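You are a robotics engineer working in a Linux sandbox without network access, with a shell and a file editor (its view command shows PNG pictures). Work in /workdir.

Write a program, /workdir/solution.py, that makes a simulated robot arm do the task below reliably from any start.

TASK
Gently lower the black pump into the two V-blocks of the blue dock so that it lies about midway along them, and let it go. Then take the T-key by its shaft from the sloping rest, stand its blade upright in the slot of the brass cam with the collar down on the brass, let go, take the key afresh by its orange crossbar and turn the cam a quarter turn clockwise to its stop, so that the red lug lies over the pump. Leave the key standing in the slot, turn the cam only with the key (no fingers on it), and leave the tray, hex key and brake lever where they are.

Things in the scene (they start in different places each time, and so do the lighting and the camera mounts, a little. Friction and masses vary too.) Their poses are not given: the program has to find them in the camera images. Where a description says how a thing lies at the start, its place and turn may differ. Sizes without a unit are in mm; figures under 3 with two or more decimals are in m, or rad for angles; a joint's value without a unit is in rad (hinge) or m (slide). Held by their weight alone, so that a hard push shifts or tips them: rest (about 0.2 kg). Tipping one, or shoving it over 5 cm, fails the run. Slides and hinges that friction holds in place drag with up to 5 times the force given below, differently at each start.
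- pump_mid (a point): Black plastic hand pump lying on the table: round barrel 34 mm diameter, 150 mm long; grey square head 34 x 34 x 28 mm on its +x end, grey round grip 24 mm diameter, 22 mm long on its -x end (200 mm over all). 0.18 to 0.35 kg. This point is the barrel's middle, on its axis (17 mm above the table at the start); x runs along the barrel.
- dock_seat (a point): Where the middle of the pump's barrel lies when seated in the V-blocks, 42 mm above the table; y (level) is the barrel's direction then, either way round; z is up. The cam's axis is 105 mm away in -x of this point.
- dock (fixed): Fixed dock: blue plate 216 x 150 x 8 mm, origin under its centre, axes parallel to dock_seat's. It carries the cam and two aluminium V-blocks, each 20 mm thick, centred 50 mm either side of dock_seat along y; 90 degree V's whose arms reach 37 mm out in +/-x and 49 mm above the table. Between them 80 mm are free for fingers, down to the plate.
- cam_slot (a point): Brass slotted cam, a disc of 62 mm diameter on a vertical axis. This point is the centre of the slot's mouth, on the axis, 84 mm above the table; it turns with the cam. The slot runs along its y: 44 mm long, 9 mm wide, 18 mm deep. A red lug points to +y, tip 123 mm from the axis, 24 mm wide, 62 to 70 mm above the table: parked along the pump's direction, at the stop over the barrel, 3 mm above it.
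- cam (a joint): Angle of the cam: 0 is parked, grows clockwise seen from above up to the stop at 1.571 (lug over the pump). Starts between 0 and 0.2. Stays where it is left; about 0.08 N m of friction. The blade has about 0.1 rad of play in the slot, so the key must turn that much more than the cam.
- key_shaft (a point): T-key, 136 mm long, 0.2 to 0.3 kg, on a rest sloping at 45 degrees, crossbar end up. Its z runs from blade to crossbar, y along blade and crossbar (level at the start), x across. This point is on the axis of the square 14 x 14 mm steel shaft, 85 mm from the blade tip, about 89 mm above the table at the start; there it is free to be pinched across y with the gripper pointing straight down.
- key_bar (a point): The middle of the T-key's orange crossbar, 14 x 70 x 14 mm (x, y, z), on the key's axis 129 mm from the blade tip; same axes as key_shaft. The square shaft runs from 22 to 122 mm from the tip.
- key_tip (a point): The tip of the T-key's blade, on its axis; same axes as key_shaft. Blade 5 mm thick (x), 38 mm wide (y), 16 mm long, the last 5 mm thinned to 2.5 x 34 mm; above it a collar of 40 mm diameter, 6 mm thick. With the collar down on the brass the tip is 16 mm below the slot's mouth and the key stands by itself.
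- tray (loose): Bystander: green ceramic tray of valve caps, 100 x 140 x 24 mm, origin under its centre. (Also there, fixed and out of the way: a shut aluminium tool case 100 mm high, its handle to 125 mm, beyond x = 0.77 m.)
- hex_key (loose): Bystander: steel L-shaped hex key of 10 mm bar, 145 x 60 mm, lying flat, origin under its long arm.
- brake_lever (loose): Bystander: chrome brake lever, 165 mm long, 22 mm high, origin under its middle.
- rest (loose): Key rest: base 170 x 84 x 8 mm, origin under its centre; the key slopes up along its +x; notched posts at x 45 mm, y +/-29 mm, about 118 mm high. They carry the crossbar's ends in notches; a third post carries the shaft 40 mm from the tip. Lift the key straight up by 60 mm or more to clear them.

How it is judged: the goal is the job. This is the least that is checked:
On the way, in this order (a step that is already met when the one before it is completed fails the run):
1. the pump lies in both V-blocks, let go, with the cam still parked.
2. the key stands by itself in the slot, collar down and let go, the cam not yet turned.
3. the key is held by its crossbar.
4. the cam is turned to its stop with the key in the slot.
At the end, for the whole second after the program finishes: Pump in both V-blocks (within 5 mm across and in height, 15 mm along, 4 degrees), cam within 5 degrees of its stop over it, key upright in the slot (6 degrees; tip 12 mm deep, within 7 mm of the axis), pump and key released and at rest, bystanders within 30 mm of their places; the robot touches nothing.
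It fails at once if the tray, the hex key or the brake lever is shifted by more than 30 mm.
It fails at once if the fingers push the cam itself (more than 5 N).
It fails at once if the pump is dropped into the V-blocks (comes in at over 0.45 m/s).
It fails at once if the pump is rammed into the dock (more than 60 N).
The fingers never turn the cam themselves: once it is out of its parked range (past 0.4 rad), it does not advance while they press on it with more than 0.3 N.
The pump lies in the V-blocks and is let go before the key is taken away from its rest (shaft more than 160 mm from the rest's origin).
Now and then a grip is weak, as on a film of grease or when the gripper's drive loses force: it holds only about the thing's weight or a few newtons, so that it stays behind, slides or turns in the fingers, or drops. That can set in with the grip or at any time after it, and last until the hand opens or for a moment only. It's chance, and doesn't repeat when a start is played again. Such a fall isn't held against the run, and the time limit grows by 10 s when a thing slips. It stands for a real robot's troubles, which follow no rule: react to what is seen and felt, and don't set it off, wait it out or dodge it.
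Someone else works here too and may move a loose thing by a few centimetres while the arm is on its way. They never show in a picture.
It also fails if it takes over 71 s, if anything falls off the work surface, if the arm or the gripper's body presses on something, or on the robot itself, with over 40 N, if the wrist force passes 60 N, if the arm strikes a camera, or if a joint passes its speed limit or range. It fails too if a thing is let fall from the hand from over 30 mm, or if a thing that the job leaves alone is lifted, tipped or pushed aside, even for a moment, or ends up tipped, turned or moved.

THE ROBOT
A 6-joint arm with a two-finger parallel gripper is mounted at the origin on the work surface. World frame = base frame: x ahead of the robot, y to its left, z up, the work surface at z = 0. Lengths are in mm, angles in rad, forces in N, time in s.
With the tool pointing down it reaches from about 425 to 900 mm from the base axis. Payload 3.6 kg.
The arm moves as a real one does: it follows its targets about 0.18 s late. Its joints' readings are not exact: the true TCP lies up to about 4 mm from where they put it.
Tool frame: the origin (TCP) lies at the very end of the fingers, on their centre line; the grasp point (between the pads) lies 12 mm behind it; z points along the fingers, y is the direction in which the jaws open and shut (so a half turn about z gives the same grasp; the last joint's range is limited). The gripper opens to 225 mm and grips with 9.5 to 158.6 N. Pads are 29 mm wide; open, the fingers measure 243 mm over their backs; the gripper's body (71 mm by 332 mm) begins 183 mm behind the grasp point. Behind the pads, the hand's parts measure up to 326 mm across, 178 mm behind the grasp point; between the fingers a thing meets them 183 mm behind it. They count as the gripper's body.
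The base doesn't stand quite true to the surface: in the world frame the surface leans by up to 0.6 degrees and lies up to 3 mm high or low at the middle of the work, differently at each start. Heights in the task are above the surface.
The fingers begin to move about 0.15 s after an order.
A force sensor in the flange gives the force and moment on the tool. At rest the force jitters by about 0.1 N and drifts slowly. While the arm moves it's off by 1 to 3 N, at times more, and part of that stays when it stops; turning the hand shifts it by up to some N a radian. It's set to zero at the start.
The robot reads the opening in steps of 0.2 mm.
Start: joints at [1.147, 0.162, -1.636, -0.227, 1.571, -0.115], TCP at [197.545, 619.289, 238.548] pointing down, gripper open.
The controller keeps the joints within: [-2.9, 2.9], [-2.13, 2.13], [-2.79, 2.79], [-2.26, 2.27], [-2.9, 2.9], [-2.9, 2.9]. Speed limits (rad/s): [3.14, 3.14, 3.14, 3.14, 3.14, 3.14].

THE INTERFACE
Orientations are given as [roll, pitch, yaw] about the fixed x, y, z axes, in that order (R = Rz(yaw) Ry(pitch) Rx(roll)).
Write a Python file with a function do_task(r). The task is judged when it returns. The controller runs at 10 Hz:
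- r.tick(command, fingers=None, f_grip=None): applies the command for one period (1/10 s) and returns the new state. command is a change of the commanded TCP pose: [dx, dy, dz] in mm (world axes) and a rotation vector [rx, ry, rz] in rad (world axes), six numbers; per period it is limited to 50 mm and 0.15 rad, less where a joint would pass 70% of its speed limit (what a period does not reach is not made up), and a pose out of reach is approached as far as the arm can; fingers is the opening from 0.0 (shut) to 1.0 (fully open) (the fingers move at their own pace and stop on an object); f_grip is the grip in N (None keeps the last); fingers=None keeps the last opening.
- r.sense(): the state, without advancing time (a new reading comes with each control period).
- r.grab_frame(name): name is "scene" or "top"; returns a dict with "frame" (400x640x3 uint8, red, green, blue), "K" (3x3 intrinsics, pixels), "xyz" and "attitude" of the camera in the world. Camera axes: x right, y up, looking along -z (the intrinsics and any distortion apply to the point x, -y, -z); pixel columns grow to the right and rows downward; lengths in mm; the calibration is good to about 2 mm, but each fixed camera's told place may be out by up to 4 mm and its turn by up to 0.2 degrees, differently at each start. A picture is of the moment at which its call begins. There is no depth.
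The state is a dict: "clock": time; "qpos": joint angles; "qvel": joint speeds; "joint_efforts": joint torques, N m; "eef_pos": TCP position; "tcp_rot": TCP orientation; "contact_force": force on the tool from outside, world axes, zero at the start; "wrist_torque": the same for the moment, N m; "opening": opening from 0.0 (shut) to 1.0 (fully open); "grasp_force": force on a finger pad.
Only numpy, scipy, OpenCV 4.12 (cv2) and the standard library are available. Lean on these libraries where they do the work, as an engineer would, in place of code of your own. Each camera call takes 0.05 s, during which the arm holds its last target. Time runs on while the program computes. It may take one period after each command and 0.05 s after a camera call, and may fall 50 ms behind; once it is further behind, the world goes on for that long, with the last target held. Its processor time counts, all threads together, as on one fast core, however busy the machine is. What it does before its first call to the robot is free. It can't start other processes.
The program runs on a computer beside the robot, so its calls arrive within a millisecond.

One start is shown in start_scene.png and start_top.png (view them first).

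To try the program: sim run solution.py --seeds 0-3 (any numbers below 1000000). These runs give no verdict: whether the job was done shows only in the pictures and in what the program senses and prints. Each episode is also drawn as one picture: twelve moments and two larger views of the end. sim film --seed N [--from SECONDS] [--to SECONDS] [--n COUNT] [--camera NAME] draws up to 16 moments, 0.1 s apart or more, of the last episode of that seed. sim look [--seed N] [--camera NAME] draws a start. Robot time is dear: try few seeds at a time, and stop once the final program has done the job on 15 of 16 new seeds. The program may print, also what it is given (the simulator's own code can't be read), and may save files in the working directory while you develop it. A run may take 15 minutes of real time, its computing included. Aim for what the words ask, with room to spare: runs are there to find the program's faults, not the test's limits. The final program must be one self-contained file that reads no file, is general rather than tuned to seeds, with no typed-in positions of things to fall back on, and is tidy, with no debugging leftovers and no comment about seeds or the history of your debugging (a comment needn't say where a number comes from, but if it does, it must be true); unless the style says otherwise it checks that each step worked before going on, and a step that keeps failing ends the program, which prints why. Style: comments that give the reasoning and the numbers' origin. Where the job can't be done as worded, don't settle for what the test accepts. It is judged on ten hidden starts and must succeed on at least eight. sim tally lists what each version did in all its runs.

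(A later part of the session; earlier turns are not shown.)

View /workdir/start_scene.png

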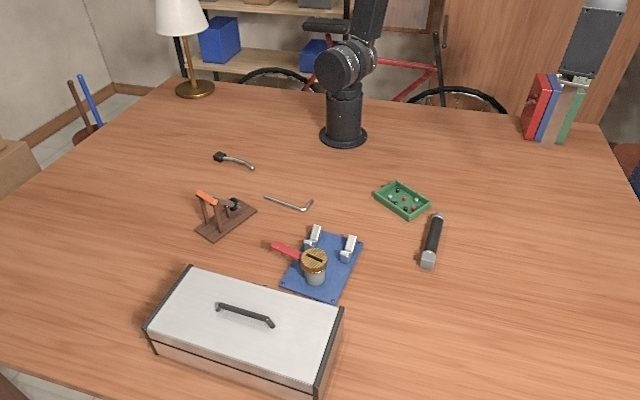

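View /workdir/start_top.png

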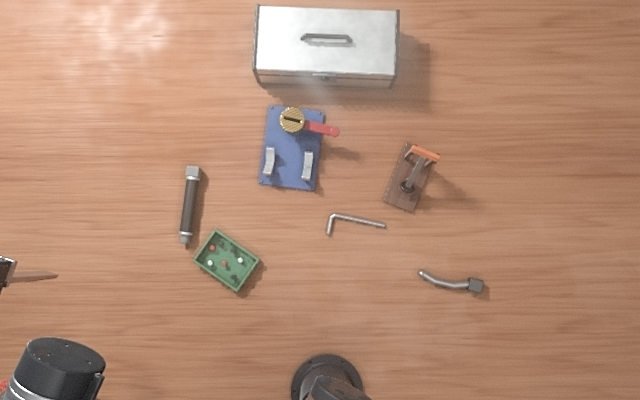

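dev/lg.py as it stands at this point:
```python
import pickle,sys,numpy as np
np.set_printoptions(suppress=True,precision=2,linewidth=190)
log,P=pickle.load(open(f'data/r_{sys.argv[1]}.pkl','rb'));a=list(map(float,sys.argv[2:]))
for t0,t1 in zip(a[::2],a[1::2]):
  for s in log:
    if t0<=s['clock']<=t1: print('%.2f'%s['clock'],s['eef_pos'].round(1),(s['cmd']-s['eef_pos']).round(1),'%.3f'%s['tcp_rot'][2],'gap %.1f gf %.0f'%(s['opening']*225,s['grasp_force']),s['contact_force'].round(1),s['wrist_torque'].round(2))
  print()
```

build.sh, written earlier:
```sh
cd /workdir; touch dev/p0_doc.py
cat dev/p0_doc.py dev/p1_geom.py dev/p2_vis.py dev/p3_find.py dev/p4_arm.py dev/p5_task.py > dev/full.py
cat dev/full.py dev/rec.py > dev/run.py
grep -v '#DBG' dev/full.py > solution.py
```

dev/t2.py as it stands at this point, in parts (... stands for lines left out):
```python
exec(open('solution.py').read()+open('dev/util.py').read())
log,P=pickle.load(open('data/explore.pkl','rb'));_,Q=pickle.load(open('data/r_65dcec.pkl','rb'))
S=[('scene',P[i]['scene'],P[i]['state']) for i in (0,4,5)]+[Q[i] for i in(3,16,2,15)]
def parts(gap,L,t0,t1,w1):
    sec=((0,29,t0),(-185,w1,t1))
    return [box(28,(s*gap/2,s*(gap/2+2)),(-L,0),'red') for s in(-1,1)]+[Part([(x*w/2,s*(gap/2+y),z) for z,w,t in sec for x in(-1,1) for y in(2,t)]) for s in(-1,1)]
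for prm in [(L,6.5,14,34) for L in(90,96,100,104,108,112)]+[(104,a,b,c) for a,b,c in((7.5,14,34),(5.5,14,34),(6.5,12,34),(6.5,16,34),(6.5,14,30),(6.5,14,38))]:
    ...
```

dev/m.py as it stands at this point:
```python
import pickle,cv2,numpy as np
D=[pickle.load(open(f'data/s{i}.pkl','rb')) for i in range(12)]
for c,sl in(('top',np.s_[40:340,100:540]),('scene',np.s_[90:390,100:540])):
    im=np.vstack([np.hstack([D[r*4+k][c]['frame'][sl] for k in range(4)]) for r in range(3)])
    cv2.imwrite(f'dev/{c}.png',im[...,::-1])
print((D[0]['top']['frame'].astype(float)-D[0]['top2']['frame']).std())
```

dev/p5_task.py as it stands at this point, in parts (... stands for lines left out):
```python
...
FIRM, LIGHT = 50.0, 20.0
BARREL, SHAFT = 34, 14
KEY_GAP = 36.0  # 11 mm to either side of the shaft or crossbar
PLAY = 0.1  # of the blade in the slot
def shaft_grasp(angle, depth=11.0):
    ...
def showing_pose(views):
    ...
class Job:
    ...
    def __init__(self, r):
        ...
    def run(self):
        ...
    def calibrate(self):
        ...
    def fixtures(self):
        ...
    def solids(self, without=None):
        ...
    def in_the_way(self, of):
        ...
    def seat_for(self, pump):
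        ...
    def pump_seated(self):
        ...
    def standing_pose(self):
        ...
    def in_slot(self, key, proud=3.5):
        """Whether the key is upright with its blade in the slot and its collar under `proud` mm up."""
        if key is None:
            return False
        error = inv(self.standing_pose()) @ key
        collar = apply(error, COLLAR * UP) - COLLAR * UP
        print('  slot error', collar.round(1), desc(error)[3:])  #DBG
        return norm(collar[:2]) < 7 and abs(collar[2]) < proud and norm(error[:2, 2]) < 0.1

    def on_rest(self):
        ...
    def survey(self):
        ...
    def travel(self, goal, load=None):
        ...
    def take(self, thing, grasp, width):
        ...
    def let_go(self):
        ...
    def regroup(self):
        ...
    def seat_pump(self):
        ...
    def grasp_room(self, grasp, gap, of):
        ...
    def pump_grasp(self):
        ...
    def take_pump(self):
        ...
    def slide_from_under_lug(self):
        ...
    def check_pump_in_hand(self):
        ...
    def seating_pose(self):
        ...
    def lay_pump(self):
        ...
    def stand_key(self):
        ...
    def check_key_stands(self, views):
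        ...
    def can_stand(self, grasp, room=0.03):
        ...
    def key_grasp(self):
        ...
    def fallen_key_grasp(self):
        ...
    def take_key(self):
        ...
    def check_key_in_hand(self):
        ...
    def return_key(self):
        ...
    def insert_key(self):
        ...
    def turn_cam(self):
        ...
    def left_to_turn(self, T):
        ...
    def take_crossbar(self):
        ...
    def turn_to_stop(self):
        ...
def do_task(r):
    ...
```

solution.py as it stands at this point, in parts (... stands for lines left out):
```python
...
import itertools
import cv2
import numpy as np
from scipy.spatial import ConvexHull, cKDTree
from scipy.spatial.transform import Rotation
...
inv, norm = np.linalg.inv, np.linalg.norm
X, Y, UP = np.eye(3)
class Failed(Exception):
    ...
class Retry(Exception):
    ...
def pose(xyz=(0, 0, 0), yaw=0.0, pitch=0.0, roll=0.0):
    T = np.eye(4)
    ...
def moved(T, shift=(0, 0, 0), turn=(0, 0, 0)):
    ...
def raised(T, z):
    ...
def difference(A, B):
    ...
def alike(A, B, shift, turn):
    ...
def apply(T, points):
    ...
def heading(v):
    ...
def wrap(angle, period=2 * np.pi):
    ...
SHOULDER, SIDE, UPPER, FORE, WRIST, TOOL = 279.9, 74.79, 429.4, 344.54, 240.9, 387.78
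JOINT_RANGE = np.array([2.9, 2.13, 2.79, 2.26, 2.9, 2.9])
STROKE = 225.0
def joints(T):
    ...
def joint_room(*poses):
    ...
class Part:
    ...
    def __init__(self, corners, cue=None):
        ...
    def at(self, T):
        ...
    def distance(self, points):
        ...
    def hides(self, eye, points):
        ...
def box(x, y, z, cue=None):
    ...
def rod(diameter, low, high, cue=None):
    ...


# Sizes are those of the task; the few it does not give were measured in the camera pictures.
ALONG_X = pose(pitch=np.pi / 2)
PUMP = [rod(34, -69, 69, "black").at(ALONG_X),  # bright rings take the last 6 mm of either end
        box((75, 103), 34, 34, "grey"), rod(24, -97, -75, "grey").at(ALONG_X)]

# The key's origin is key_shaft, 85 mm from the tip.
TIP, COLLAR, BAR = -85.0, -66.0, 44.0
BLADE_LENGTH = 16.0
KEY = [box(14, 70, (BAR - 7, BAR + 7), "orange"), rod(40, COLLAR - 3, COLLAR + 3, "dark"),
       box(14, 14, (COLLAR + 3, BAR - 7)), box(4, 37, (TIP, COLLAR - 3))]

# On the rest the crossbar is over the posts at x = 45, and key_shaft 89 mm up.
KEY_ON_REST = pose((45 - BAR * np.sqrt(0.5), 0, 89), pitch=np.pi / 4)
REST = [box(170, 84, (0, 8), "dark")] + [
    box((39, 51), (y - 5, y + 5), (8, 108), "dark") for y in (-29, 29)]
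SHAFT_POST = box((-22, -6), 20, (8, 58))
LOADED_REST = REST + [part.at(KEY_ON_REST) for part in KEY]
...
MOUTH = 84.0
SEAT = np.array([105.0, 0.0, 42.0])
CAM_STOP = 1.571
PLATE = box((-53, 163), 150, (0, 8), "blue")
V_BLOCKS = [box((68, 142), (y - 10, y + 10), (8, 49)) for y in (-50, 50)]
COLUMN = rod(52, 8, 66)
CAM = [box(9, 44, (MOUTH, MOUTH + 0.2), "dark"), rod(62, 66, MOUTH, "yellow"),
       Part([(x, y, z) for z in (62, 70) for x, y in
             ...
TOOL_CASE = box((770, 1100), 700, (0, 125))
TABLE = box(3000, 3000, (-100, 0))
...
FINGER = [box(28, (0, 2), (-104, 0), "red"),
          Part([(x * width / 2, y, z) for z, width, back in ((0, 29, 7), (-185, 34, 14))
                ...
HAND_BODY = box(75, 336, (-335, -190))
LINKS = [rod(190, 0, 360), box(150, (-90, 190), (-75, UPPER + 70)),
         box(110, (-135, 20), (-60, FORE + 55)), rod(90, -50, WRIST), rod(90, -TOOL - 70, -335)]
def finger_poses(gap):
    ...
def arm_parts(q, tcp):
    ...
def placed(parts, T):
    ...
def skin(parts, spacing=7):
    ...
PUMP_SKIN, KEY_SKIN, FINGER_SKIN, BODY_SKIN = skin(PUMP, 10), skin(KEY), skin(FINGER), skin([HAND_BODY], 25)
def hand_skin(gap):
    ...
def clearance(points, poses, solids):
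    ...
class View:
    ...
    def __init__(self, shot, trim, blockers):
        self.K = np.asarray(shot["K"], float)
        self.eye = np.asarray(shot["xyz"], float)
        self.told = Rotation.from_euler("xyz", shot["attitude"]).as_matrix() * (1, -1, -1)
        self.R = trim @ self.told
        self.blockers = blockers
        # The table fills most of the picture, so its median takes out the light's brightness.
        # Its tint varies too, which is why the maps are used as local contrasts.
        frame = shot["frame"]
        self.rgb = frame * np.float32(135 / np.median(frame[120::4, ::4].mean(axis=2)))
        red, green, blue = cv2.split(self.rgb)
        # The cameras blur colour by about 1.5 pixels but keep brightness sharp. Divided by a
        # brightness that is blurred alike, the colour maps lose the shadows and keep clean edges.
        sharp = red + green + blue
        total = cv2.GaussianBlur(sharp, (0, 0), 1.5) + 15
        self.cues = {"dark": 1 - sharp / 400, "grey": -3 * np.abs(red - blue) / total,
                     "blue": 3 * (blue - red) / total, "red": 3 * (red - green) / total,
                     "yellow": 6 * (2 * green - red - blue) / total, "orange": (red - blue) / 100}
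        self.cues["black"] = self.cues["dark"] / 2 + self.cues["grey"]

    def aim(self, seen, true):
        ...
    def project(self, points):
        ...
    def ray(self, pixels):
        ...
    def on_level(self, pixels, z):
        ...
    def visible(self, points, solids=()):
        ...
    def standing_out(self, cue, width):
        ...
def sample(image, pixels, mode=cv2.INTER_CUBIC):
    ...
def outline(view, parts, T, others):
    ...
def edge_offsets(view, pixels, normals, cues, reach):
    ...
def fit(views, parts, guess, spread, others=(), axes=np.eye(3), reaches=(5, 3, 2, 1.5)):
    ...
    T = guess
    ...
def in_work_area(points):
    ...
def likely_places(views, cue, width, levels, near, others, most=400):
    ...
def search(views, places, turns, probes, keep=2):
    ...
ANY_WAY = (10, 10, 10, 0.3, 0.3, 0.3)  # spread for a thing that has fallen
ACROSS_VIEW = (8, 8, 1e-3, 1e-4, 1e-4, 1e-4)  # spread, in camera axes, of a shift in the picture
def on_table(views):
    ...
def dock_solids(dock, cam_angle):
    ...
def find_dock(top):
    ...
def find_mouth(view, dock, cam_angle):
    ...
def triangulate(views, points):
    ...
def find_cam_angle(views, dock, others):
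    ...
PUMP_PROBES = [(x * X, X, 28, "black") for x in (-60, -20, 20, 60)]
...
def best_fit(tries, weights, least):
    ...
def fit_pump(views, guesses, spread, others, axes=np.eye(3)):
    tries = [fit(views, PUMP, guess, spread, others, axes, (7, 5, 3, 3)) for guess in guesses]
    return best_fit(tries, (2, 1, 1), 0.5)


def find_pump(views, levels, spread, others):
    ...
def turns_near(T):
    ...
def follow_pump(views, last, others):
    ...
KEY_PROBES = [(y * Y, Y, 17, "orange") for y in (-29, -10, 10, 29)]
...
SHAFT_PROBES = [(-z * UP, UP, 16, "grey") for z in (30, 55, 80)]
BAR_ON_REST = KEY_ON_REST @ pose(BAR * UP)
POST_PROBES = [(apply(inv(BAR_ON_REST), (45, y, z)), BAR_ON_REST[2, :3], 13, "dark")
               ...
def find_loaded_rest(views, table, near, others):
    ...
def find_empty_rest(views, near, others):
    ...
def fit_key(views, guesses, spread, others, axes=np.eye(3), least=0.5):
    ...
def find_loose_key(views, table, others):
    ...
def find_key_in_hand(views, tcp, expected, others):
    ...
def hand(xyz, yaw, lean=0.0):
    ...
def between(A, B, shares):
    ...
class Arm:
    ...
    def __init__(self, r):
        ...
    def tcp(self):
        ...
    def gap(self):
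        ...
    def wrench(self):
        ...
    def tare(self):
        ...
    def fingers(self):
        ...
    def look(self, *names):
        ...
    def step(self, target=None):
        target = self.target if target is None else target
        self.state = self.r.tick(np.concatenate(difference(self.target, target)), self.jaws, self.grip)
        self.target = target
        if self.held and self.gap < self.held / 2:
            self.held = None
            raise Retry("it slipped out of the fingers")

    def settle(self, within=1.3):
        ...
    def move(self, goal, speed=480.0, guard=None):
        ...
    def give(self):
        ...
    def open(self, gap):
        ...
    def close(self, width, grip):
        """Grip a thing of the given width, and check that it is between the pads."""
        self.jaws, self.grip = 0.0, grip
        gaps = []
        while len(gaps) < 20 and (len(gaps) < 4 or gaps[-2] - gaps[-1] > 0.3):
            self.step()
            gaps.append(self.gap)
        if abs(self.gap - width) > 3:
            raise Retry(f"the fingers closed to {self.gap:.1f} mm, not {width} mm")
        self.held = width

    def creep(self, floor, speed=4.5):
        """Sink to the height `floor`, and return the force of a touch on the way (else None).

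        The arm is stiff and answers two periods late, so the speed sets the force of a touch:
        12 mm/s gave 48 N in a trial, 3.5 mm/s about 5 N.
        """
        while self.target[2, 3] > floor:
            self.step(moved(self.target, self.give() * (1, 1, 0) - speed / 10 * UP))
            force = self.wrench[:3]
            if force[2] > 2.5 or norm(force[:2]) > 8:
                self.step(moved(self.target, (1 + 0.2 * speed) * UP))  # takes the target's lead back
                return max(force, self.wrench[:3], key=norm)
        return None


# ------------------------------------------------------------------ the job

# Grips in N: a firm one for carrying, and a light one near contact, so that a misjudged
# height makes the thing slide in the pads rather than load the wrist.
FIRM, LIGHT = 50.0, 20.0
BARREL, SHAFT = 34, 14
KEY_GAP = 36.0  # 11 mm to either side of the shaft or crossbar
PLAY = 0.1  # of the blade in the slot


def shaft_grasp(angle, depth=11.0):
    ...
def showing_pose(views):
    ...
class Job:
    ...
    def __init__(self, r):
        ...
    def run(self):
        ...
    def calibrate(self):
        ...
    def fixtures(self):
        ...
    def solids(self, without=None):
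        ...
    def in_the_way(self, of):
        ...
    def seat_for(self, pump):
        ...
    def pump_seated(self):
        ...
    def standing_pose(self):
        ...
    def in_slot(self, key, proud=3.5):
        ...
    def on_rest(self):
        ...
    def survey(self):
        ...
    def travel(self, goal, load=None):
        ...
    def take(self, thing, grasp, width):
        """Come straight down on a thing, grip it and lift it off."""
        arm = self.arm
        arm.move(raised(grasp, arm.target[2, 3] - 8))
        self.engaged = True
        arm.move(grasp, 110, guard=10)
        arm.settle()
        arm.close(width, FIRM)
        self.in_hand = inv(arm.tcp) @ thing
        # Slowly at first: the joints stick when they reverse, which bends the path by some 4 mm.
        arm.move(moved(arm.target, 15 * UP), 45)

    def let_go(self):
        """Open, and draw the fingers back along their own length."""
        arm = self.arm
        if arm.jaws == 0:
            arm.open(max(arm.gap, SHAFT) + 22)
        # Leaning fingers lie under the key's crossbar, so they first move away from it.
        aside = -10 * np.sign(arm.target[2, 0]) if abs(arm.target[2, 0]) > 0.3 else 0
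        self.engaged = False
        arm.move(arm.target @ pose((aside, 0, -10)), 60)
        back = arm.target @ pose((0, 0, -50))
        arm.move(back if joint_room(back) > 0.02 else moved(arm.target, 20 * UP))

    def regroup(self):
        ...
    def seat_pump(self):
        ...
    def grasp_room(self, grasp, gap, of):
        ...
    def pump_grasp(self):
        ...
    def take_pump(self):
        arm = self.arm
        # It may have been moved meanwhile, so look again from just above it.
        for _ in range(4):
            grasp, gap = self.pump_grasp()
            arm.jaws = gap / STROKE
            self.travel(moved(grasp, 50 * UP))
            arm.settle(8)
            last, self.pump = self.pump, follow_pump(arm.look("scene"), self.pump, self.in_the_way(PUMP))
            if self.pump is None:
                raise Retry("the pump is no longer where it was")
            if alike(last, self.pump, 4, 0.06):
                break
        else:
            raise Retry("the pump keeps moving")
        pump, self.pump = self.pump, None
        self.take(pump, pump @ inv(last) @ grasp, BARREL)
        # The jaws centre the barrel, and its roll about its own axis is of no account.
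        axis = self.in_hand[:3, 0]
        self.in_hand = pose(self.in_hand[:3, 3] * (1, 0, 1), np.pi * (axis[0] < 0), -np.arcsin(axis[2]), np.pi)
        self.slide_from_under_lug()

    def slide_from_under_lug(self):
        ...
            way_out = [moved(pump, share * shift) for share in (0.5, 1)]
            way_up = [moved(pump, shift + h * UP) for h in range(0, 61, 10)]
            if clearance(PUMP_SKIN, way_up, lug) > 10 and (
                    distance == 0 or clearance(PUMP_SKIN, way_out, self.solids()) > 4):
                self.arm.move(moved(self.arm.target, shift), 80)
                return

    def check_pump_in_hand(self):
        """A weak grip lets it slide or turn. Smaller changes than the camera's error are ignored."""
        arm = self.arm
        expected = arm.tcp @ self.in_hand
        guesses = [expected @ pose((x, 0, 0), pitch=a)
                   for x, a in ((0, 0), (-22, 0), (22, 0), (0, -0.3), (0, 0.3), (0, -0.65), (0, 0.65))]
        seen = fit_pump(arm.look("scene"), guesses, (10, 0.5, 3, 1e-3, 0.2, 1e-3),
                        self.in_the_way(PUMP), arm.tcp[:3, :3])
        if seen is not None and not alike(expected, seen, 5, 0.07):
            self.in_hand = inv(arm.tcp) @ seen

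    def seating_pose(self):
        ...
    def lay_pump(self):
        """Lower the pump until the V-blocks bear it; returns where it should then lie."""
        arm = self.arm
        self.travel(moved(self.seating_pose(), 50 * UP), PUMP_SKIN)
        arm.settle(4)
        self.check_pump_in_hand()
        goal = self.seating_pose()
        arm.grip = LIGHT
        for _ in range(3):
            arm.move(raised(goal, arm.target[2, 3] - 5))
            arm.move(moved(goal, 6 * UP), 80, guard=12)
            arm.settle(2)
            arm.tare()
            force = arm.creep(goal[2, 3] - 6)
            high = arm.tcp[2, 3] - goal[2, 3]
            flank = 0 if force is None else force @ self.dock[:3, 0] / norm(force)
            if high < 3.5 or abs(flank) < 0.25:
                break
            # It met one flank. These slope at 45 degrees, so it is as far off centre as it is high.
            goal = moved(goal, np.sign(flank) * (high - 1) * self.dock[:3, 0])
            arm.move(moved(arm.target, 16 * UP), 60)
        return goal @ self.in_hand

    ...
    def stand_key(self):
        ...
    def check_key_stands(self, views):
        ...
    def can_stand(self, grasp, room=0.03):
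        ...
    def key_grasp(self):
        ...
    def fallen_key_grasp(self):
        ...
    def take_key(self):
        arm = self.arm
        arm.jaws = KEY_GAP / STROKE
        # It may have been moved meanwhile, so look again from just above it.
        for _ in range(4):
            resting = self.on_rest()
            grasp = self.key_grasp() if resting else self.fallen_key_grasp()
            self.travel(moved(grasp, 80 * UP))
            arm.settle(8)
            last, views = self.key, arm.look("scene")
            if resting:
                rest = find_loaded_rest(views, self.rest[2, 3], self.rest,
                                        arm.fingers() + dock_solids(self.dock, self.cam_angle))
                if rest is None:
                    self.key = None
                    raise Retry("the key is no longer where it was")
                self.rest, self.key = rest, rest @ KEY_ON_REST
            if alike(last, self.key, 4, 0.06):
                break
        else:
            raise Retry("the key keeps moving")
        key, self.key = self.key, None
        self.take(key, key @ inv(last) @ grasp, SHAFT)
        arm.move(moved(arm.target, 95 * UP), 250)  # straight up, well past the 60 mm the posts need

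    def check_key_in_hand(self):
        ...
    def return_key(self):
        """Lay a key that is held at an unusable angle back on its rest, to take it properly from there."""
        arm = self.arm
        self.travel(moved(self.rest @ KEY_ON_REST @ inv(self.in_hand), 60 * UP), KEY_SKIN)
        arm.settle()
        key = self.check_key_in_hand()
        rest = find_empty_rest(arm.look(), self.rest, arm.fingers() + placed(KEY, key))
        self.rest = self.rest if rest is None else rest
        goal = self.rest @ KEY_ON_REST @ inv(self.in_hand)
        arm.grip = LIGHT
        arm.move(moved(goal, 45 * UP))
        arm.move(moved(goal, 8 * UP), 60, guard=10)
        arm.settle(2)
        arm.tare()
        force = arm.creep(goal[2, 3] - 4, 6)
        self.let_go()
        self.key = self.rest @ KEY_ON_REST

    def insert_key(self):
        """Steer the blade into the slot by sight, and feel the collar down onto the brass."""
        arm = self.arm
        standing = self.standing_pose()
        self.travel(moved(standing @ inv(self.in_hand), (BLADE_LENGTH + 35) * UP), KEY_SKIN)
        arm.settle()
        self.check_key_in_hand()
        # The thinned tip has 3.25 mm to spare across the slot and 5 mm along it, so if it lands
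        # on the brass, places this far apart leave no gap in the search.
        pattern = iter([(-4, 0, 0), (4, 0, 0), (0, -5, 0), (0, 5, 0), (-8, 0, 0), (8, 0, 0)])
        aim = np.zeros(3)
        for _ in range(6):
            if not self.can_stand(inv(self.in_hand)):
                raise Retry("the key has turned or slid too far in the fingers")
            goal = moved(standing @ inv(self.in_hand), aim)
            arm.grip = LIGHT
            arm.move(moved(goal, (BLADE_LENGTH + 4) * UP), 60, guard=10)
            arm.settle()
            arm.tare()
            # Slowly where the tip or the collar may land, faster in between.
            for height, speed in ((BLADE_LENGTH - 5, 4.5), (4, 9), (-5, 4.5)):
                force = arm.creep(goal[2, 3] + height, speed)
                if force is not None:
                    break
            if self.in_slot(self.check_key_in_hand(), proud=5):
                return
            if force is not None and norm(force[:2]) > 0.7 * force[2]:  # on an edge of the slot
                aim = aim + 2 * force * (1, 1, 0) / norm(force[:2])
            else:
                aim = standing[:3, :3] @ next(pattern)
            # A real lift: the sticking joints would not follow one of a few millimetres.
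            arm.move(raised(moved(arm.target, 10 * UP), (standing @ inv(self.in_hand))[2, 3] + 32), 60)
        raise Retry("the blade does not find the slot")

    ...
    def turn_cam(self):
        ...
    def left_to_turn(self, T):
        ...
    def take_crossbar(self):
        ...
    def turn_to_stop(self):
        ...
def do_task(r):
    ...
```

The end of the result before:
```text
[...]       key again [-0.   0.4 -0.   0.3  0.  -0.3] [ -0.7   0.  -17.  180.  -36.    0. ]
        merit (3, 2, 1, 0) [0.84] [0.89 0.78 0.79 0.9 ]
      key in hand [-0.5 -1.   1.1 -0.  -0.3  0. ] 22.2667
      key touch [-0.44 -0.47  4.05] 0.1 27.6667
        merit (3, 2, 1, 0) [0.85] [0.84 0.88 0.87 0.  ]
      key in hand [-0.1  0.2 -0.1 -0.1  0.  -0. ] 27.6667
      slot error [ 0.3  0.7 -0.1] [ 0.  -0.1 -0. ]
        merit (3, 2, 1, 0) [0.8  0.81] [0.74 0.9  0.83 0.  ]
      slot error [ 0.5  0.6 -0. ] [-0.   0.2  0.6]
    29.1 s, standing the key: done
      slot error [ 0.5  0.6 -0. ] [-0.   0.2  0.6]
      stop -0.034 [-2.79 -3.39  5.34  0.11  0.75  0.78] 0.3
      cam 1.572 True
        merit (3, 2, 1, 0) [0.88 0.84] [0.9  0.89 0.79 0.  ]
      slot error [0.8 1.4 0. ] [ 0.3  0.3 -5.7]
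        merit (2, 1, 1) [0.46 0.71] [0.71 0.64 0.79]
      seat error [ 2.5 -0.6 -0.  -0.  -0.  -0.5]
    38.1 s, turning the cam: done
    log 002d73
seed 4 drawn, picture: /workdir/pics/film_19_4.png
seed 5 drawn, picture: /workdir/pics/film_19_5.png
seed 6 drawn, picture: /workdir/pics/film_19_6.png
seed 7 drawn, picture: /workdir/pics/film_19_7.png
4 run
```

```bash
cd /workdir; python3 dev/lg.py 9c1415 7.3 8.6 18.6 20.6 21.7 23.2 26.4 27.1 | cut -c1-120; python3 dev/lg.py 002d73 12.5 13.7
cat > dev/t2.py <<'E'
exec(open('solution.py').read()+open('dev/util.py').read())
S=[]
for i in range(12):
    D=pickle.load(open(f'data/s{i}.pkl','rb'))
    V=[View(D[c],np.eye(3),[]) for c in('top','scene')]
    dock,a=find_dock(V[0]);seen=[find_mouth(v,dock,a) for v in V];m=triangulate(V,seen)
    for v,p in zip(V,seen): v.aim(p,m)
    dock[:3,3]=m-84*UP;so=dock_solids(dock,a)
    S.append((V,find_pump(V,[dock[2,3]+17],on_table(V),so),so))
xs=np.arange(-115,120,.5);rows=[]
for k in(0,1):
  for V,p,so in S:
    pts=np.array([apply(p,[(x,y,np.sqrt(17**2-y*y) if x>-76 else 12) for x in xs]) for y in np.linspace(-4,4,8)])
    rows+= [np.clip(sample(V[k].rgb,V[k].project(pts)),0,255).astype('u1')]
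im=cv2.resize(np.vstack(rows),None,fx=4,fy=4,interpolation=0)
for x in(-97,-75,-69,69,75,103): im[:,int((x+115)*8+2)]=(0,255,0)
cv2.imwrite('dev/z.png',im[...,::-1])
E
python3 dev/t2.py
```

View /workdir/dev/z.png

```text
7.33 [518.9 396.6  11.7] [-0.2 -0.4 -0.7] 1.358 gap 61.0 gf 0 [-0.3 -0.1  0.5] [0.02 0.01 0.01]
7.42 [518.9 396.5  11.6] [-0.2 -0.3 -0.6] 1.358 gap 49.4 gf 0 [-0.5 -0.1  0.2] [0.02 0.02 0.  ]
7.53 [518.8 396.5  11.5] [-0.1 -0.3 -0.6] 1.358 gap 36.1 gf 0 [-1.4 -0.2  0.4] [ 0.14  0.32 -0.02]
7.62 [518.8 396.5  11.5] [-0.2 -0.3 -0.6] 1.358 gap 33.4 gf 50 [-0.3 -0.2  0.4] [-0.02 -0.    0.05]
7.72 [518.9 396.5  11.5] [-0.2 -0.3 -0.6] 1.358 gap 33.4 gf 50 [-0.4 -0.4  0.3] [-0.02  0.01  0.04]
7.83 [518.8 396.5  11.5] [-0.2 -0.3  0.4] 1.358 gap 33.6 gf 20 [-0.5 -0.2  0.2] [-0.08  0.08 -0.01]
7.92 [518.8 396.4  11.5] [-0.2 -0.2  3.2] 1.358 gap 33.6 gf 19 [-0.4 -0.5  0. ] [-0.07  0.08  0.  ]
8.03 [518.7 396.4  11.5] [-0.1 -0.2  7. ] 1.358 gap 33.6 gf 19 [2.8 1.4 4. ] [ 0.2  -0.63  0.03]
8.12 [516.2 394.9  11.6] [ 2.5  1.3 10.6] 1.358 gap 33.6 gf 19 [ 0.2 -0.2 -2.9] [ 0.03 -0.01  0.01]
8.22 [514.8 394.1  14.4] [ 3.8  2.1 10.5] 1.358 gap 33.6 gf 19 [-0.4 -0.7 -3.1] [-0.06  0.08  0.01]
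8.32 [516.3 395.   19.6] [2.3 1.2 6.3] 1.358 gap 33.6 gf 19 [-0.   0.1 -0.9] [0.01 0.   0.  ]
8.43 [518.4 396.3  24.7] [ 0.3 -0.1  6.7] 1.358 gap 28.8 gf 20 [-5.2  0.2 16.2] [ 0.26  1.96 -0.05]
8.53 [520.4 398.   31.6] [-1.8 -1.8 13.9] 1.358 gap 15.1 gf 25 [-12.4  -0.4  38.3] [ 0.32  4.81 -0.06]

18.61 [559.9 -22.6  68.4] [ -0.5  -0.4 -11.8] 1.440 gap 33.6 gf 20 [-0.3 -0.2 -0.9] [0.1  0.02 0.01]
18.71 [559.7 -22.6  61.9] [ -0.4  -0.4 -12.8] 1.440 gap 33.6 gf 20 [ 0.1  0.2 -1.5] [0.12 0.01 0.  ]
18.81 [559.6 -22.6  54.8] [ -0.2  -0.4 -12. ] 1.440 gap 33.6 gf 20 [-0.  -0.1 -1.7] [0.1  0.02 0.01]
18.91 [559.5 -22.6  48. ] [-0.1 -0.4 -9.5] 1.440 gap 33.6 gf 20 [-0.5  0.6 -1.7] [ 0.18  0.01 -0.01]
19.01 [559.5 -22.9  42.9] [-0.1 -0.1 -5.8] 1.440 gap 33.6 gf 20 [ 0.5  0.1 -0.3] [-0.1  -0.5   0.12]
19.11 [560.  -22.9  40.2] [-0.7 -0.  -3.1] 1.440 gap 33.6 gf 20 [-0.5  1.1  3.3] [ 0.33  0.2  -0.04]
19.21 [559.9 -22.9  38.8] [-0.6 -0.1 -1.7] 1.440 gap 33.6 gf 20 [-0.9  2.1  4.4] [ 0.51  0.16 -0.04]
19.31 [559.9 -22.9  38.2] [-0.6 -0.  -1.2] 1.440 gap 33.6 gf 20 [-0.5  2.1  4.8] [ 0.48  0.09 -0.02]
19.41 [559.9 -22.9  38. ] [-0.5 -0.1 -1.4] 1.440 gap 33.6 gf 20 [-0.1  1.7  5. ] [ 0.45 -0.08  0.  ]
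19.51 [559.8 -22.9  37.7] [-0.5 -0.1 -1.5] 1.440 gap 33.6 gf 20 [0.  1.7 4.8] [ 0.4  -0.14  0.04]
19.61 [559.8 -22.9  37.2] [-0.4 -0.1 -1.6] 1.440 gap 33.6 gf 20 [-3.8  2.1 11.7] [0.56 1.22 0.03]
19.71 [559.8 -22.9  37.2] [-0.5 -0.1  0.4] 1.440 gap 33.6 gf 20 [-8.8  2.9 19.4] [ 0.78  3.18 -0.02]
19.81 [559.8 -22.9  37.2] [-0.5 -0.1  1.9] 1.440 gap 33.6 gf 20 [-9.   2.9 19.7] [0.78 3.17 0.  ]
19.91 [559.8 -22.9  37.2] [-0.4 -0.1  6. ] 1.440 gap 33.6 gf 20 [-5.8  2.4 19.9] [0.64 2.2  0.04]
20.01 [558.6 -22.7  37.8] [ 0.7 -0.2 10.2] 1.442 gap 33.6 gf 20 [11.4 -2.7  4.7] [-0.81 -4.26  0.48]
20.11 [556.7 -22.4  40. ] [ 2.7 -0.6 12.1] 1.442 gap 33.6 gf 20 [ 5.9 -1.7  1.8] [-0.51 -2.37  0.41]
20.21 [555.  -22.1  42.5] [ 4.4 -0.9 11.1] 1.442 gap 33.6 gf 20 [ 1.2 -0.6 -1.4] [-0.06 -0.57  0.12]
20.31 [554.7 -22.1  45.7] [ 2.1 -0.6  5.3] 1.442 gap 33.6 gf 20 [-0.5  0.  -2.1] [ 0.12 -0.04  0.02]
20.41 [555.7 -22.2  48.5] [-1.4 -0.1  0.1] 1.442 gap 33.6 gf 20 [-0.6 -0.1 -2.3] [ 0.1  -0.01  0.01]
20.51 [556.2 -22.3  49.6] [-1.9  0.  -3.9] 1.442 gap 33.6 gf 20 [ 0.5 -0.1 -2.1] [ 0.12 -0.13 -0.  ]

21.71 [556.7 -22.7  39.8] [-2.5  0.4 -2.7] 1.441 gap 33.6 gf 20 [ 4.8 -0.8  7.6] [-0.44 -1.71  0.18]
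21.81 [556.7 -22.7  39.8] [-2.5  0.4 -2.7] 1.441 gap 33.6 gf 20 [ 4.7 -0.9  7.9] [-0.43 -1.71  0.2 ]
21.91 [556.7 -22.7  39.8] [-2.5  0.4 -2.7] 1.441 gap 33.6 gf 20 [ 4.8 -1.1  7.8] [-0.42 -1.73  0.19]
22.01 [556.7 -22.7  39.8] [-2.5  0.4 -3.2] 1.441 gap 33.6 gf 20 [ 4.9 -0.9  7.7] [-0.43 -1.72  0.19]
22.11 [556.8 -22.8  39.7] [-2.6  0.4 -3.6] 1.441 gap 33.6 gf 20 [ 4.4 -0.7  6.4] [-0.42 -1.57  0.2 ]
22.21 [557.1 -22.8  39.4] [-2.8  0.5 -3.7] 1.441 gap 33.6 gf 20 [ 5.8 -0.9  8.6] [-0.47 -2.02  0.19]
22.31 [557.3 -22.8  39.2] [-3.   0.5 -3.9] 1.441 gap 33.6 gf 20 [ 6.4 -0.9  9.5] [-0.48 -2.19  0.21]
22.41 [557.5 -22.9  38.9] [-3.3  0.6 -4.1] 1.441 gap 33.6 gf 20 [ 6.6 -1.  10.5] [-0.51 -2.37  0.21]
22.51 [557.7 -22.9  38.8] [-3.4  0.6 -2.1] 1.441 gap 33.6 gf 20 [ 6.6 -1.3 10.1] [-0.53 -2.41  0.22]
22.61 [557.7 -22.9  38.8] [-3.4  0.6 -0.5] 1.441 gap 33.6 gf 20 [ 6.9 -0.7 10.2] [-0.52 -2.42  0.2 ]
22.71 [557.6 -22.9  38.7] [-3.4  0.6  3.5] 1.441 gap 33.6 gf 20 [11.  -1.6 12.3] [-0.75 -3.99  0.24]
22.81 [556.6 -22.7  39.8] [-2.4  0.4  7.4] 1.441 gap 33.6 gf 20 [19.4 -3.   9.1] [-1.27 -6.94  0.49]
22.91 [554.6 -22.4  41.9] [-0.4  0.1  9.3] 1.441 gap 33.6 gf 20 [12.6 -2.2  5.4] [-0.87 -4.67  0.49]
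23.01 [552.5 -22.   44.1] [ 1.7 -0.3  8.6] 1.441 gap 33.6 gf 20 [ 7.4 -1.   1.9] [-0.51 -2.62  0.42]
23.11 [551.4 -21.8  45.5] [ 6.2 -0.9  4.7] 1.441 gap 33.6 gf 20 [ 3.6 -1.   0.8] [-0.34 -1.39  0.26]

26.41 [559.9 -23.2  31.4] [-0.6  0.  -2. ] 1.441 gap 33.6 gf 20 [-28.2   7.1  20.6] [ 2.4   9.99 -0.23]
26.51 [559.8 -23.2  31. ] [-0.8  0.  -2.1] 1.441 gap 33.6 gf 20 [-28.9   6.2  21.5] [ 2.08 10.08 -0.2 ]
26.61 [559.8 -23.2  30.7] [-0.9  0.  -2.2] 1.441 gap 33.6 gf 20 [-28.4   5.4  21.7] [ 1.71 10.03 -0.13]
26.71 [559.7 -23.2  30.3] [-1.1  0.  -2.3] 1.441 gap 33.6 gf 20 [-28.2   4.4  21.9] [ 1.39  9.86 -0.09]
26.81 [559.7 -23.2  30. ] [-1.3  0.1 -2.4] 1.441 gap 33.6 gf 20 [-28.9   4.2  23.9] [ 1.28 10.09 -0.1 ]
26.91 [559.7 -23.2  29.9] [-1.3  0.  -0.4] 1.441 gap 33.6 gf 20 [-27.4   4.   23.6] [ 1.18  9.63 -0.09]
27.01 [559.7 -23.2  29.9] [-1.3  0.1 -0.4] 1.441 gap 33.6 gf 20 [-27.3   4.1  23.7] [ 1.17  9.64 -0.08]

12.57 [548.1 139.1  42.7] [-0.2 -0.3 -1.3] 1.404 gap 33.6 gf 20 [-0.1  0.5 -2.3] [-0.02 -0.    0.01]
12.67 [548.  139.1  42.2] [-0.2 -0.3 -1.3] 1.404 gap 33.6 gf 20 [ 0.2  0.5 -2.4] [-0.01  0.01 -0.01]
12.77 [548.  139.1  41.8] [-0.1 -0.3 -1.3] 1.404 gap 33.6 gf 20 [-0.   0.8 -2.6] [0.01 0.   0.  ]
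12.87 [548.  139.1  41.3] [-0.1 -0.3 -1.3] 1.404 gap 33.6 gf 20 [-0.3  0.9 -2.3] [-0.    0.01  0.  ]
12.97 [548.  139.1  40.9] [-0.1 -0.3 -1.3] 1.404 gap 33.6 gf 20 [-0.1  0.5 -2.3] [-0.01  0.01  0.  ]
13.07 [548.  139.1  40.4] [-0.1 -0.3 -1.3] 1.404 gap 33.6 gf 20 [-0.1  0.3 -2.4] [ 0.01  0.01 -0.01]
13.17 [548.  139.1  40. ] [-0.1 -0.3 -1.3] 1.404 gap 33.6 gf 20 [-0.2  0.6 -1.8] [ 0.    0.02 -0.01]
13.27 [548.  139.1  39.5] [-0.1 -0.3 -1.3] 1.404 gap 33.6 gf 20 [ 0.1  0.2 -2.2] [-0.04 -0.05  0.02]
13.37 [548.2 139.1  39.3] [-0.3 -0.3 -1.5] 1.404 gap 33.6 gf 20 [-2.2 -0.7  3.1] [-0.27  0.71  0.23]
13.47 [548.3 139.2  39.2] [-0.4 -0.3  0.5] 1.404 gap 33.6 gf 20 [-7.2 -1.2 10.5] [-0.53  2.5   0.29]
13.57 [548.3 139.1  39.2] [-0.4 -0.3  0.5] 1.404 gap 33.6 gf 20 [-7.1 -1.3 10.5] [-0.54  2.49  0.3 ]
13.67 [548.4 139.2  39.2] [-0.5 -0.3  0.5] 1.404 gap 36.7 gf 0 [1.3 0.5 2.5] [ 0.07 -0.15  0.  ]
```

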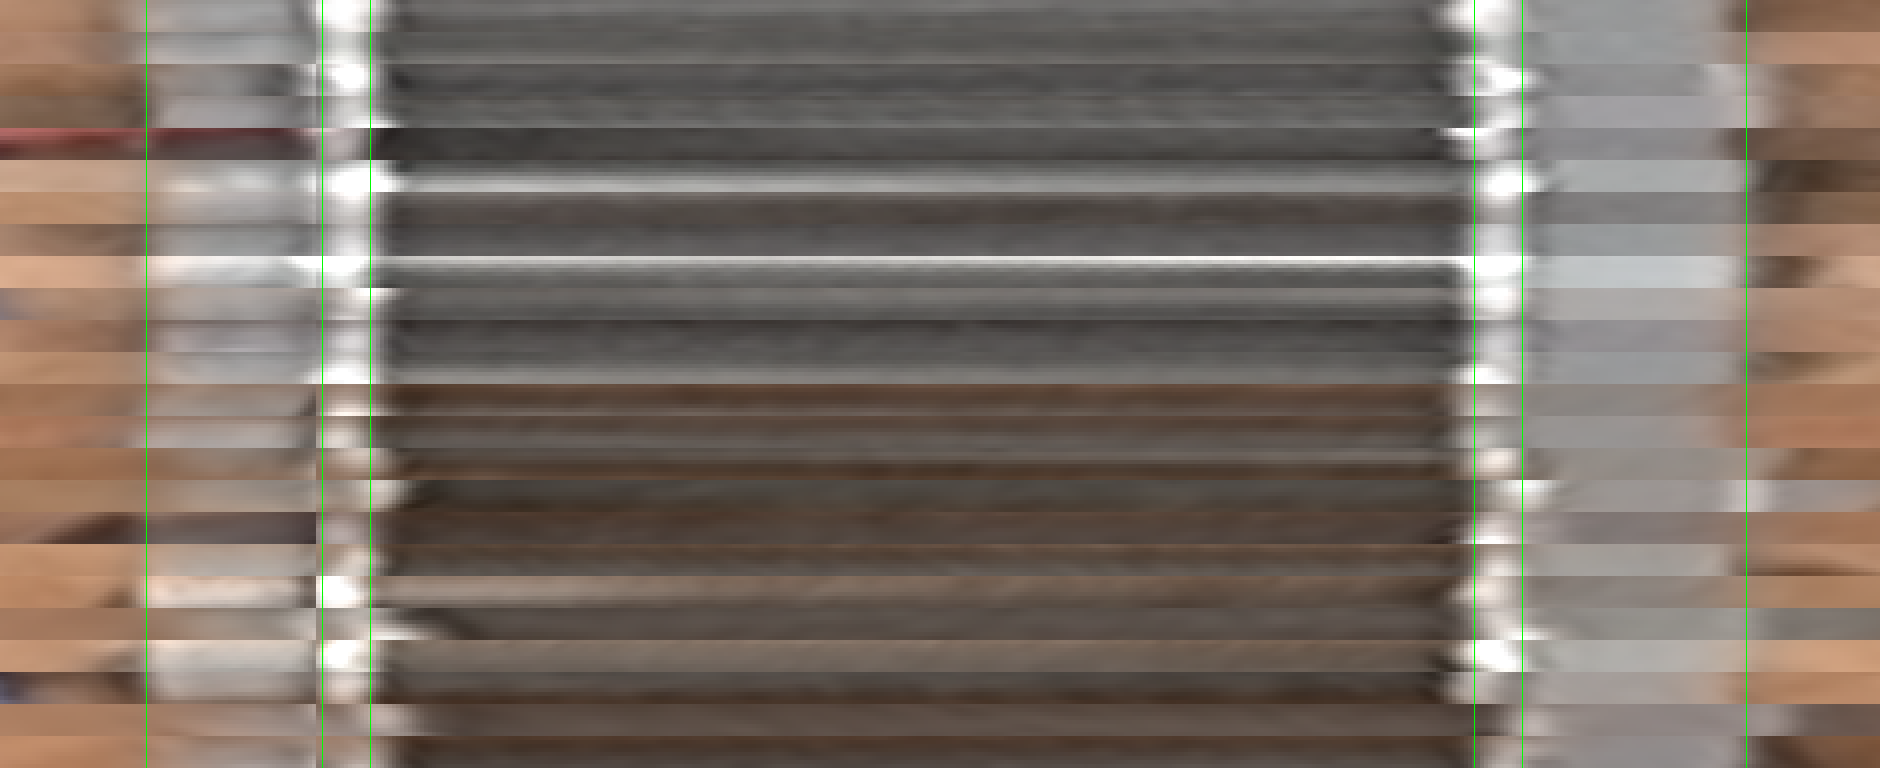

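```bash
cd /workdir; python3 - <<'E'
s=open('dev/p1_geom.py').read()
a=s.index("PUMP = [");b=s.index("# The key's origin")
s=s[:a]+'''PUMP = [rod(34, -68, 68, "black").at(ALONG_X), box((75, 103), 34, 34, "grey"),
        rod(24, -97, -75, "grey").at(ALONG_X)]
PUMP += [rod(35, x - 3.5, x + 3.5, "bright").at(ALONG_X) for x in (-71.5, 71.5)]  # the barrel's end rings

'''+s[b:]
open('dev/p1_geom.py','w').write(s)
s=open('dev/p2_vis.py').read()
s=s.replace('''self.cues = {"dark": 1 - sharp / 400, "grey"''','''self.cues = {"dark": -sharp / 400, "bright": sharp / 400, "grey"''')
open('dev/p2_vis.py','w').write(s)
s=open('dev/p3_find.py').read()
s=s.replace("best_fit(tries, (2, 1, 1), 0.5)","best_fit(tries, (3, 1, 1, 1, 1), 0.5)")
open('dev/p3_find.py','w').write(s)
s=open('dev/p4_arm.py').read()
s=s.replace('''        if self.held and self.gap < self.held / 2:
            self.held = None
''','''        if self.held and self.gap < self.held - 2:
            # Opening at once keeps the closing tips from wedging the thing against what is under it.
            self.jaws, self.held = (self.held + 22) / STROKE, None
''').replace("        self.held = width\n","        self.held = min(self.gap, width)\n")
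s=s.replace('''    def creep(self''','''    def approach(self, goal):
        """From clear air down to just short of a contact, keeping the force's zero true."""
        self.move(goal, 65, guard=12)
        self.settle(1.6)
        if norm(self.wrench[:3]) < 2.5:  # more than that is an early touch, not an offset
            self.tare()

    def creep(self''')
open('dev/p4_arm.py','w').write(s)
s=open('dev/p5_task.py').read()
s=s.replace('''# Grips in N: a firm one for carrying, and a light one near contact, so that a misjudged
# height makes the thing slide in the pads rather than load the wrist.
FIRM, LIGHT = 50.0, 20.0''','''# The grip in N: seven times the heaviest thing's weight, yet light enough that a misjudged
# height makes the thing slide in the pads before the wrist is overloaded.
GRIP = 25.0''')
s=s.replace("            arm.grip = LIGHT\n","").replace("        arm.grip = LIGHT\n","").replace("FIRM","GRIP").replace("LIGHT","GRIP")
a=s.index("        # Slowly at first: the joints");b=s.index("    def let_go")
slow=s[a:b].rstrip()+"\n"; s=s[:a]+"\n"+s[b:]
s=s.replace("on a thing, grip it and lift it off.","on a thing and grip it.")
s=s.replace("        arm.move(moved(arm.target, 95 * UP), 250)",slow+"        arm.move(moved(arm.target, 95 * UP), 250)")
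a=s.index("        # The jaws centre the barrel");b=s.index("    def check_pump_in_hand")
s=s[:a]+'''        # The jaws centre the barrel, its roll is of no account, and a slope under 0.06 is camera error.
        axis = self.in_hand[:3, 0]
        slope = np.arcsin(axis[2]) * (abs(axis[2]) > 0.06)
        self.in_hand = pose(self.in_hand[:3, 3] * (1, 0, 1), np.pi * (axis[0] < 0), -slope, np.pi)
        self.slide_from_under_lug()
        # Briskly: should the pump stay behind, the tips are past it before they can wedge it down.
        arm.move(raised(moved(arm.target, 50 * UP), self.table + 85))

    def slide_from_under_lug(self):
        """The lug overhangs the plate, so an end of the pump may lie beneath it."""
        arm = self.arm
        lifted = moved(arm.target, 15 * UP)  # half of the 28 mm between the pump and the lug
        pump, lug = lifted @ self.in_hand, self.fixtures()[-1:]
        for distance, turn in itertools.product((0, 15, 30, 45, 60), (0, -0.8, 0.8, -1.6, 1.6)):
            shift = distance * (self.dock @ pose(yaw=turn))[:3, 1]
            if clearance(PUMP_SKIN, [moved(pump, shift + h * UP) for h in range(0, 61, 10)], lug) < 10:
                continue
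            if distance == 0:
                return
            if clearance(PUMP_SKIN, [moved(pump, shift / 2), moved(pump, shift)], self.solids()) > 4:
                print('  slide', shift)  #DBG
                arm.move(lifted, 45)
                arm.move(moved(lifted, shift), 80)
                return

'''+s[b:]
a=s.index("        for _ in range(3):\n            arm.move(raised(goal");b=s.index("        return goal @ self.in_hand")
s=s[:a]+'''        arm.move(raised(goal, max(arm.target[2, 3] - 5, goal[2, 3] + 40)))
        arm.approach(moved(goal, 7 * UP))
        force = arm.creep(goal[2, 3] - 6)  #DBG
        print('  pump touch', force, round(arm.tcp[2, 3] - goal[2, 3], 1), arm.state['clock'])  #DBG
        #REL arm.creep(goal[2, 3] - 6)
'''+s[b:]
s=s.replace('''        arm.move(moved(goal, 8 * UP), 60, guard=10)
        arm.settle(2)
        arm.tare()
        force = arm.creep(goal[2, 3] - 4, 6)
''','''        arm.approach(moved(goal, 8 * UP))
        force = arm.creep(goal[2, 3] - 4, 6)  #DBG
        #REL arm.creep(goal[2, 3] - 4, 6)
''').replace('''            arm.move(moved(goal, (BLADE_LENGTH + 4) * UP), 60, guard=10)
            arm.settle()
            arm.tare()
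''','''            arm.approach(moved(goal, (BLADE_LENGTH + 4) * UP))
''')
s=s.replace('''        if arm.jaws == 0:
            arm.open(max(arm.gap, SHAFT) + 22)
''','''        arm.open(arm.jaws * STROKE or max(arm.gap, SHAFT) + 22)
''')
open('dev/p5_task.py','w').write(s)
E
sed -i "s|^grep -v.*|grep -v '#DBG' dev/full.py \| sed 's/#REL //' > solution.py|" dev/build.sh; sh dev/build.sh
cat >> dev/t2.py <<'E'
for V,p,so in S:
    print([desc(inv(p)@follow_pump([v],p,so))[[0,1,5]] for v in V], fit(V,PUMP,p,on_table(V),so,reaches=(3,3))[1])
E
python3 dev/t2.py; sim run dev/run.py --seeds 8-11 | grep -v -e merit -e 'slot error'
```

```text
[array([ 0.3,  0.1, -0.1]), array([-0.7, -0.1,  0.2])] [0.99 0.85 0.82 0.91 0.75]
[array([0.4, 0.1, 0.2]), array([-0.9, -0.1, -0.3])] [0.99 0.98 0.99 0.75 0.72]
[array([-1.1, -0.1, -0.4]), array([ 1.1, -0.1,  0.6])] [0.97 0.77 1.   0.69 0.95]
[array([ 0.2, -0.1,  0. ]), array([ 0.1,  0.1, -0. ])] [0.96 0.76 0.97 0.84 1.  ]
[array([-0.7, -0.2,  0. ]), array([ 1.3,  0.3, -0.2])] [0.98 0.78 0.7  0.83 0.76]
[array([ 0.4,  0.1, -0.6]), array([-0.4, -0.1,  0.9])] [0.99 0.74 0.94 0.77 0.84]
[array([-0.7, -0.1, -0. ]), array([ 0.8,  0.1, -0.1])] [1.   0.68 0.67 0.81 0.89]
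[array([ 0.1,  0. , -0.1]), array([-0.5, -0.1,  0.2])] [1.   0.83 0.89 0.74 0.78]
[array([-1.7, -0.6, -0.1]), array([1.2, 0.7, 0.1])] [0.93 0.63 0.65 0.78 0.92]
[array([ 0.3, -0.1, -0.5]), array([-0.4,  0.1,  0.4])] [0.98 0.93 0.97 0.8  0.78]
[array([-0.4,  0.6, -0.1]), array([ 0.7, -1.4,  0.6])] [1.   0.9  0.93 0.64 0.84]
[array([ 0.3,  0. , -0.1]), array([ 0. , -0. ,  0.1])] [1.   0.64 0.93 0.79 0.88]
seed 8: ran (48.73 s, 0.43 s of it while the program computed)
  peaks (forces smoothed over 0.04 s; joint_speed as a share of its limit): {'wrist_N': 9.98, 'joint_speed': 0.5}; upsets: ['pump was moved 16 mm at 4.0 s']
  printed:
      fingers [(array([ 4. , -2.6,  0.4]), array([0.  , 0.7 , 0.55, 0.93])), (array([ 3. , -1.8, -3.1]), array([0.69, 0.89, 0.03, 0.79]))]
      mouth miss [ 0.1  -0.02]
      found [ 585.8   47.7   -0.8   -0.     0.  -170.1] 0.121 [ 587.4  411.6   14.1    0.    -0.  -144. ] [ 556.5 -298.7   -0.1   -0.    -0.     6. ]
      seat error [-358.1  169.1  -27.     0.    -0.   -63.9]
      pump again [-14.6  -4.8   0.    0.   -0.    0.4] 64 [  -0.   -0.   -9. -180.   -0.  180.]
      pump again [-0.1 -0.3  0.   0.  -0.  -0.7] 64 [  -0.   -0.   -9. -180.   -0.  180.]
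      pump in hand [ 0.5 -0.1  3.5  0.  -0.5  0. ]
      pump touch [2.5  0.8  4.13] -0.0 13.9583
      seat error [ 0.4  0.9 -0.  -0.   0.   0.6]
    15.2 s, seating the pump: done
      key again [ 0.   0.3  0.  -0.  -0.   0. ] [ -1.4   0.  -17.9 180.  -31.    0. ]
    20.6 s, standing the key: it slipped out of the fingers
      survey 0.13 [482.4  28.7  41.1  -3.4  -0.1 -80. ] [ 570.7 -297.8   89.1   -0.6   44.7    5.5] [ 556.2 -298.4   -0.2    0.    -0.     5.7]
      key again [ 0.1  2.1 -0.5 -0.   0.3  0.6] [ -1.4   0.  -17.9 180.  -31.    0. ]
      key in hand [ 2.  -1.3  3.9  0.  -0.  -0. ] 31.8333
      key touch [-0.86 -0.58  4.16] 0.9 37.0333
      key in hand [-0.4 -0.2 -0.6 -0.  -0.3  0. ] 37.0333
    38.4 s, standing the key: done
      stop -0.046 [-3.53  6.11  6.   -0.71  0.04  0.77] 0.15
      cam 1.591 True
      seat error [ 0.4  0.2 -0.1 -3.4 -0.1  0.1]
    47.4 s, turning the cam: done
    log 5362ad
seed 9: ran (39.13 s, 0.28 s of it while the program computed)
  peaks (forces smoothed over 0.04 s; joint_speed as a share of its limit): {'wrist_N': 9.35, 'joint_speed': 0.48}; upsets: ['pump was moved 22 mm at 3.5 s']
  printed:
      fingers [(array([ 7.7, -0.8,  0.8]), array([0.  , 0.77, 0.7 , 0.83])), (array([-1. , -0.4,  1.3]), array([0.9 , 0.95, 0.01, 0.71]))]
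      mouth miss [-0.06  0.02]
      found [ 687.4   12.9   -5.1    0.    -0.  -170.5] 0.145 [591.9 185.7  11.4  -0.   -0.  121.3] [ 496.  -208.4   -4.7    0.     0.    24.5]
      seat error [186.1 -39.2 -25.5  -0.   -0.   21.9]
      pump again [ 1.3 22.3  0.   0.   0.   0.5] 64 [  -0.    0.   -9.  180.   -0. -180.]
      pump again [-0.  -0.3 -0.   0.   0.  -0.3] 64 [  -0.    0.   -9.  180.   -0. -180.]
      pump in hand [-1.5  0.   1.7  0.   0.5  0. ]
      pump touch [1.34 0.21 2.95] 0.8 11.825
      seat error [-1.5 -0.   0.  -0.   0.   0.3]
    13.0 s, seating the pump: done
      key again [ 0.2  0.3  0.2  0.3  0.  -0.3] [ -0.7   0.  -17.  180.  -36.    0. ]
      key in hand [-1.3 -0.   5.2 -0.   0.5 -0. ] 22.125
      key touch [-1.18  0.02  4.11] 2.7 26.925
      key in hand [ 0.1  0.1 -1.2 -0.  -0.4  0. ] 26.925
    28.3 s, standing the key: done
      stop -0.032 [-2.96 -2.12  6.87  0.62  0.06  0.8 ] 0.29
      cam 1.597 True
      seat error [-1.3 -0.4  0.  -0.   0.   0. ]
    37.8 s, turning the cam: done
    log 01cfbd
seed 10: ran (45.58 s, 0.53 s of it while the program computed)
  peaks (forces smoothed over 0.04 s; joint_speed as a share of its limit): {'wrist_N': 10.83, 'joint_speed': 0.54}
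  printed:
      fingers [(array([ 2.3, -3.4,  0.1]), array([0.  , 0.8 , 0.79, 0.59])), (array([ 0.6, -0.2, -0.6]), array([0.66, 0.95, 0.  , 0.79]))]
      mouth miss [ 0.06 -0.02]
      found [639.4  -6.5  -2.3  -0.   -0.  167.7] 0.141 [ 547.5 -327.    15.4   -0.    -0.    16.4] [489.4 385.6   0.6   0.    0.   41.9]
      seat error [-332.7  -83.3  -24.3   -0.    -0.   -61.3]
      pump again [-1.2 -1.   0.   0.  -0.   0. ] 64 [  -0.    0.   -9. -180.    0.    0.]
    7.5 s, seating the pump: it slipped out of the fingers
      survey 0.143 [ 545.1 -324.    15.8   -3.    -1.3   16.5] [500.5 395.   90.   -2.9  45.5  38.2] [489.6 385.4   0.8   0.    0.   41.9]
      seat error [-330.3  -80.4  -23.9   -3.    -1.3  -61.2]
      pump again [ 0.6 -1.1 -0.1  0.  -0.   0.3] 64 [  -0.2    0.5   -9.  -177.     1.3    0.1]
      pump in hand [ 1.7  0.  -1.2 -0.   1.  -0. ]
      pump touch [-4.92 -0.91  9.34] 2.5 20.1833
      seat error [ 2.7 -0.9  0.   0.  -0.  -0.1]
    21.4 s, seating the pump: done
      key again [-0.1  0.1 -0.4 -0.  -0.6  2.9] [ -0.9   0.  -17.  180.  -35.    0. ]
      key in hand [-3.2 -0.4 -1.   0.   0.3  0. ] 28.9833
      key touch [-1.07 -0.29  4.68] 1.4 33.9833
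      key in hand [-0.2 -0.3 -0.6  0.  -0.  -0. ] 33.9833
    35.4 s, standing the key: done
      stop -0.038 [1.49 2.97 1.93 0.47 0.85 0.97] 0.36
      cam 1.574 True
      seat error [ 1.9 -0.2 -0.   0.  -0.   0.2]
    44.2 s, turning the cam: done
    log db21c0
seed 11: ran (39.1 s, 0.3 s of it while the program computed)
  peaks (forces smoothed over 0.04 s; joint_speed as a share of its limit): {'wrist_N': 12.07, 'joint_speed': 0.47}
  printed:
      fingers [(array([-2.3, -1.5, -0.3]), array([0.02, 0.84, 0.47, 0.95])), (array([ 0.3, -4.8,  1.3]), array([0.57, 0.97, 0.43, 0.75]))]
      mouth miss [ 0.62 -0.25]
      found [ 579.7 -128.6   -3.1    0.    -0.   163.9] 0.093 [482.  235.7  12.9   0.   -0.  -56.4] [ 422.7 -383.3   -3.6   -0.    -0.   -10.7]
      seat error [-322.8  -90.   -26.     0.    -0.    49.7]
      pump again [ 0.5 -0.3 -0.   0.  -0.  -0.2] 64 [ -0.  -0.  -9. 180.   0.  -0.]
      pump in hand [ 0.4 -0.1  1.4  0.  -0.6  0. ]
      pump touch [ 1.54 -0.23  3.52] 0.9 12.1
      seat error [ 1.4  0.  -0.   0.  -0.  -0.2]
    13.3 s, seating the pump: done
      key again [ 0.   1.   0.   0.5  0.  -0.5] [ -1.4  -0.  -17.9 180.  -31.    0. ]
      key in hand [-0.3 -0.7  3.2 -0.  -0.5 -0. ] 22.0
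      key touch [-1.02  0.29  4.27] 0.5 27.3
      key in hand [-0.1  0.2  0.6  0.  -0.2 -0. ] 27.3
    28.7 s, standing the key: done
      stop -0.029 [ 2.28  3.3  -8.    0.45 -1.63  0.62] 0.17
      cam 1.595 True
      seat error [ 0.5  1.2  0.   0.   0.  -0.3]
    37.8 s, turning the cam: done
    log e1cce2
seed 8 drawn, picture: /workdir/pics/film_23_8.png
seed 9 drawn, picture: /workdir/pics/film_23_9.png
seed 10 drawn, picture: /workdir/pics/film_23_10.png
seed 11 drawn, picture: /workdir/pics/film_23_11.png
4 run
```

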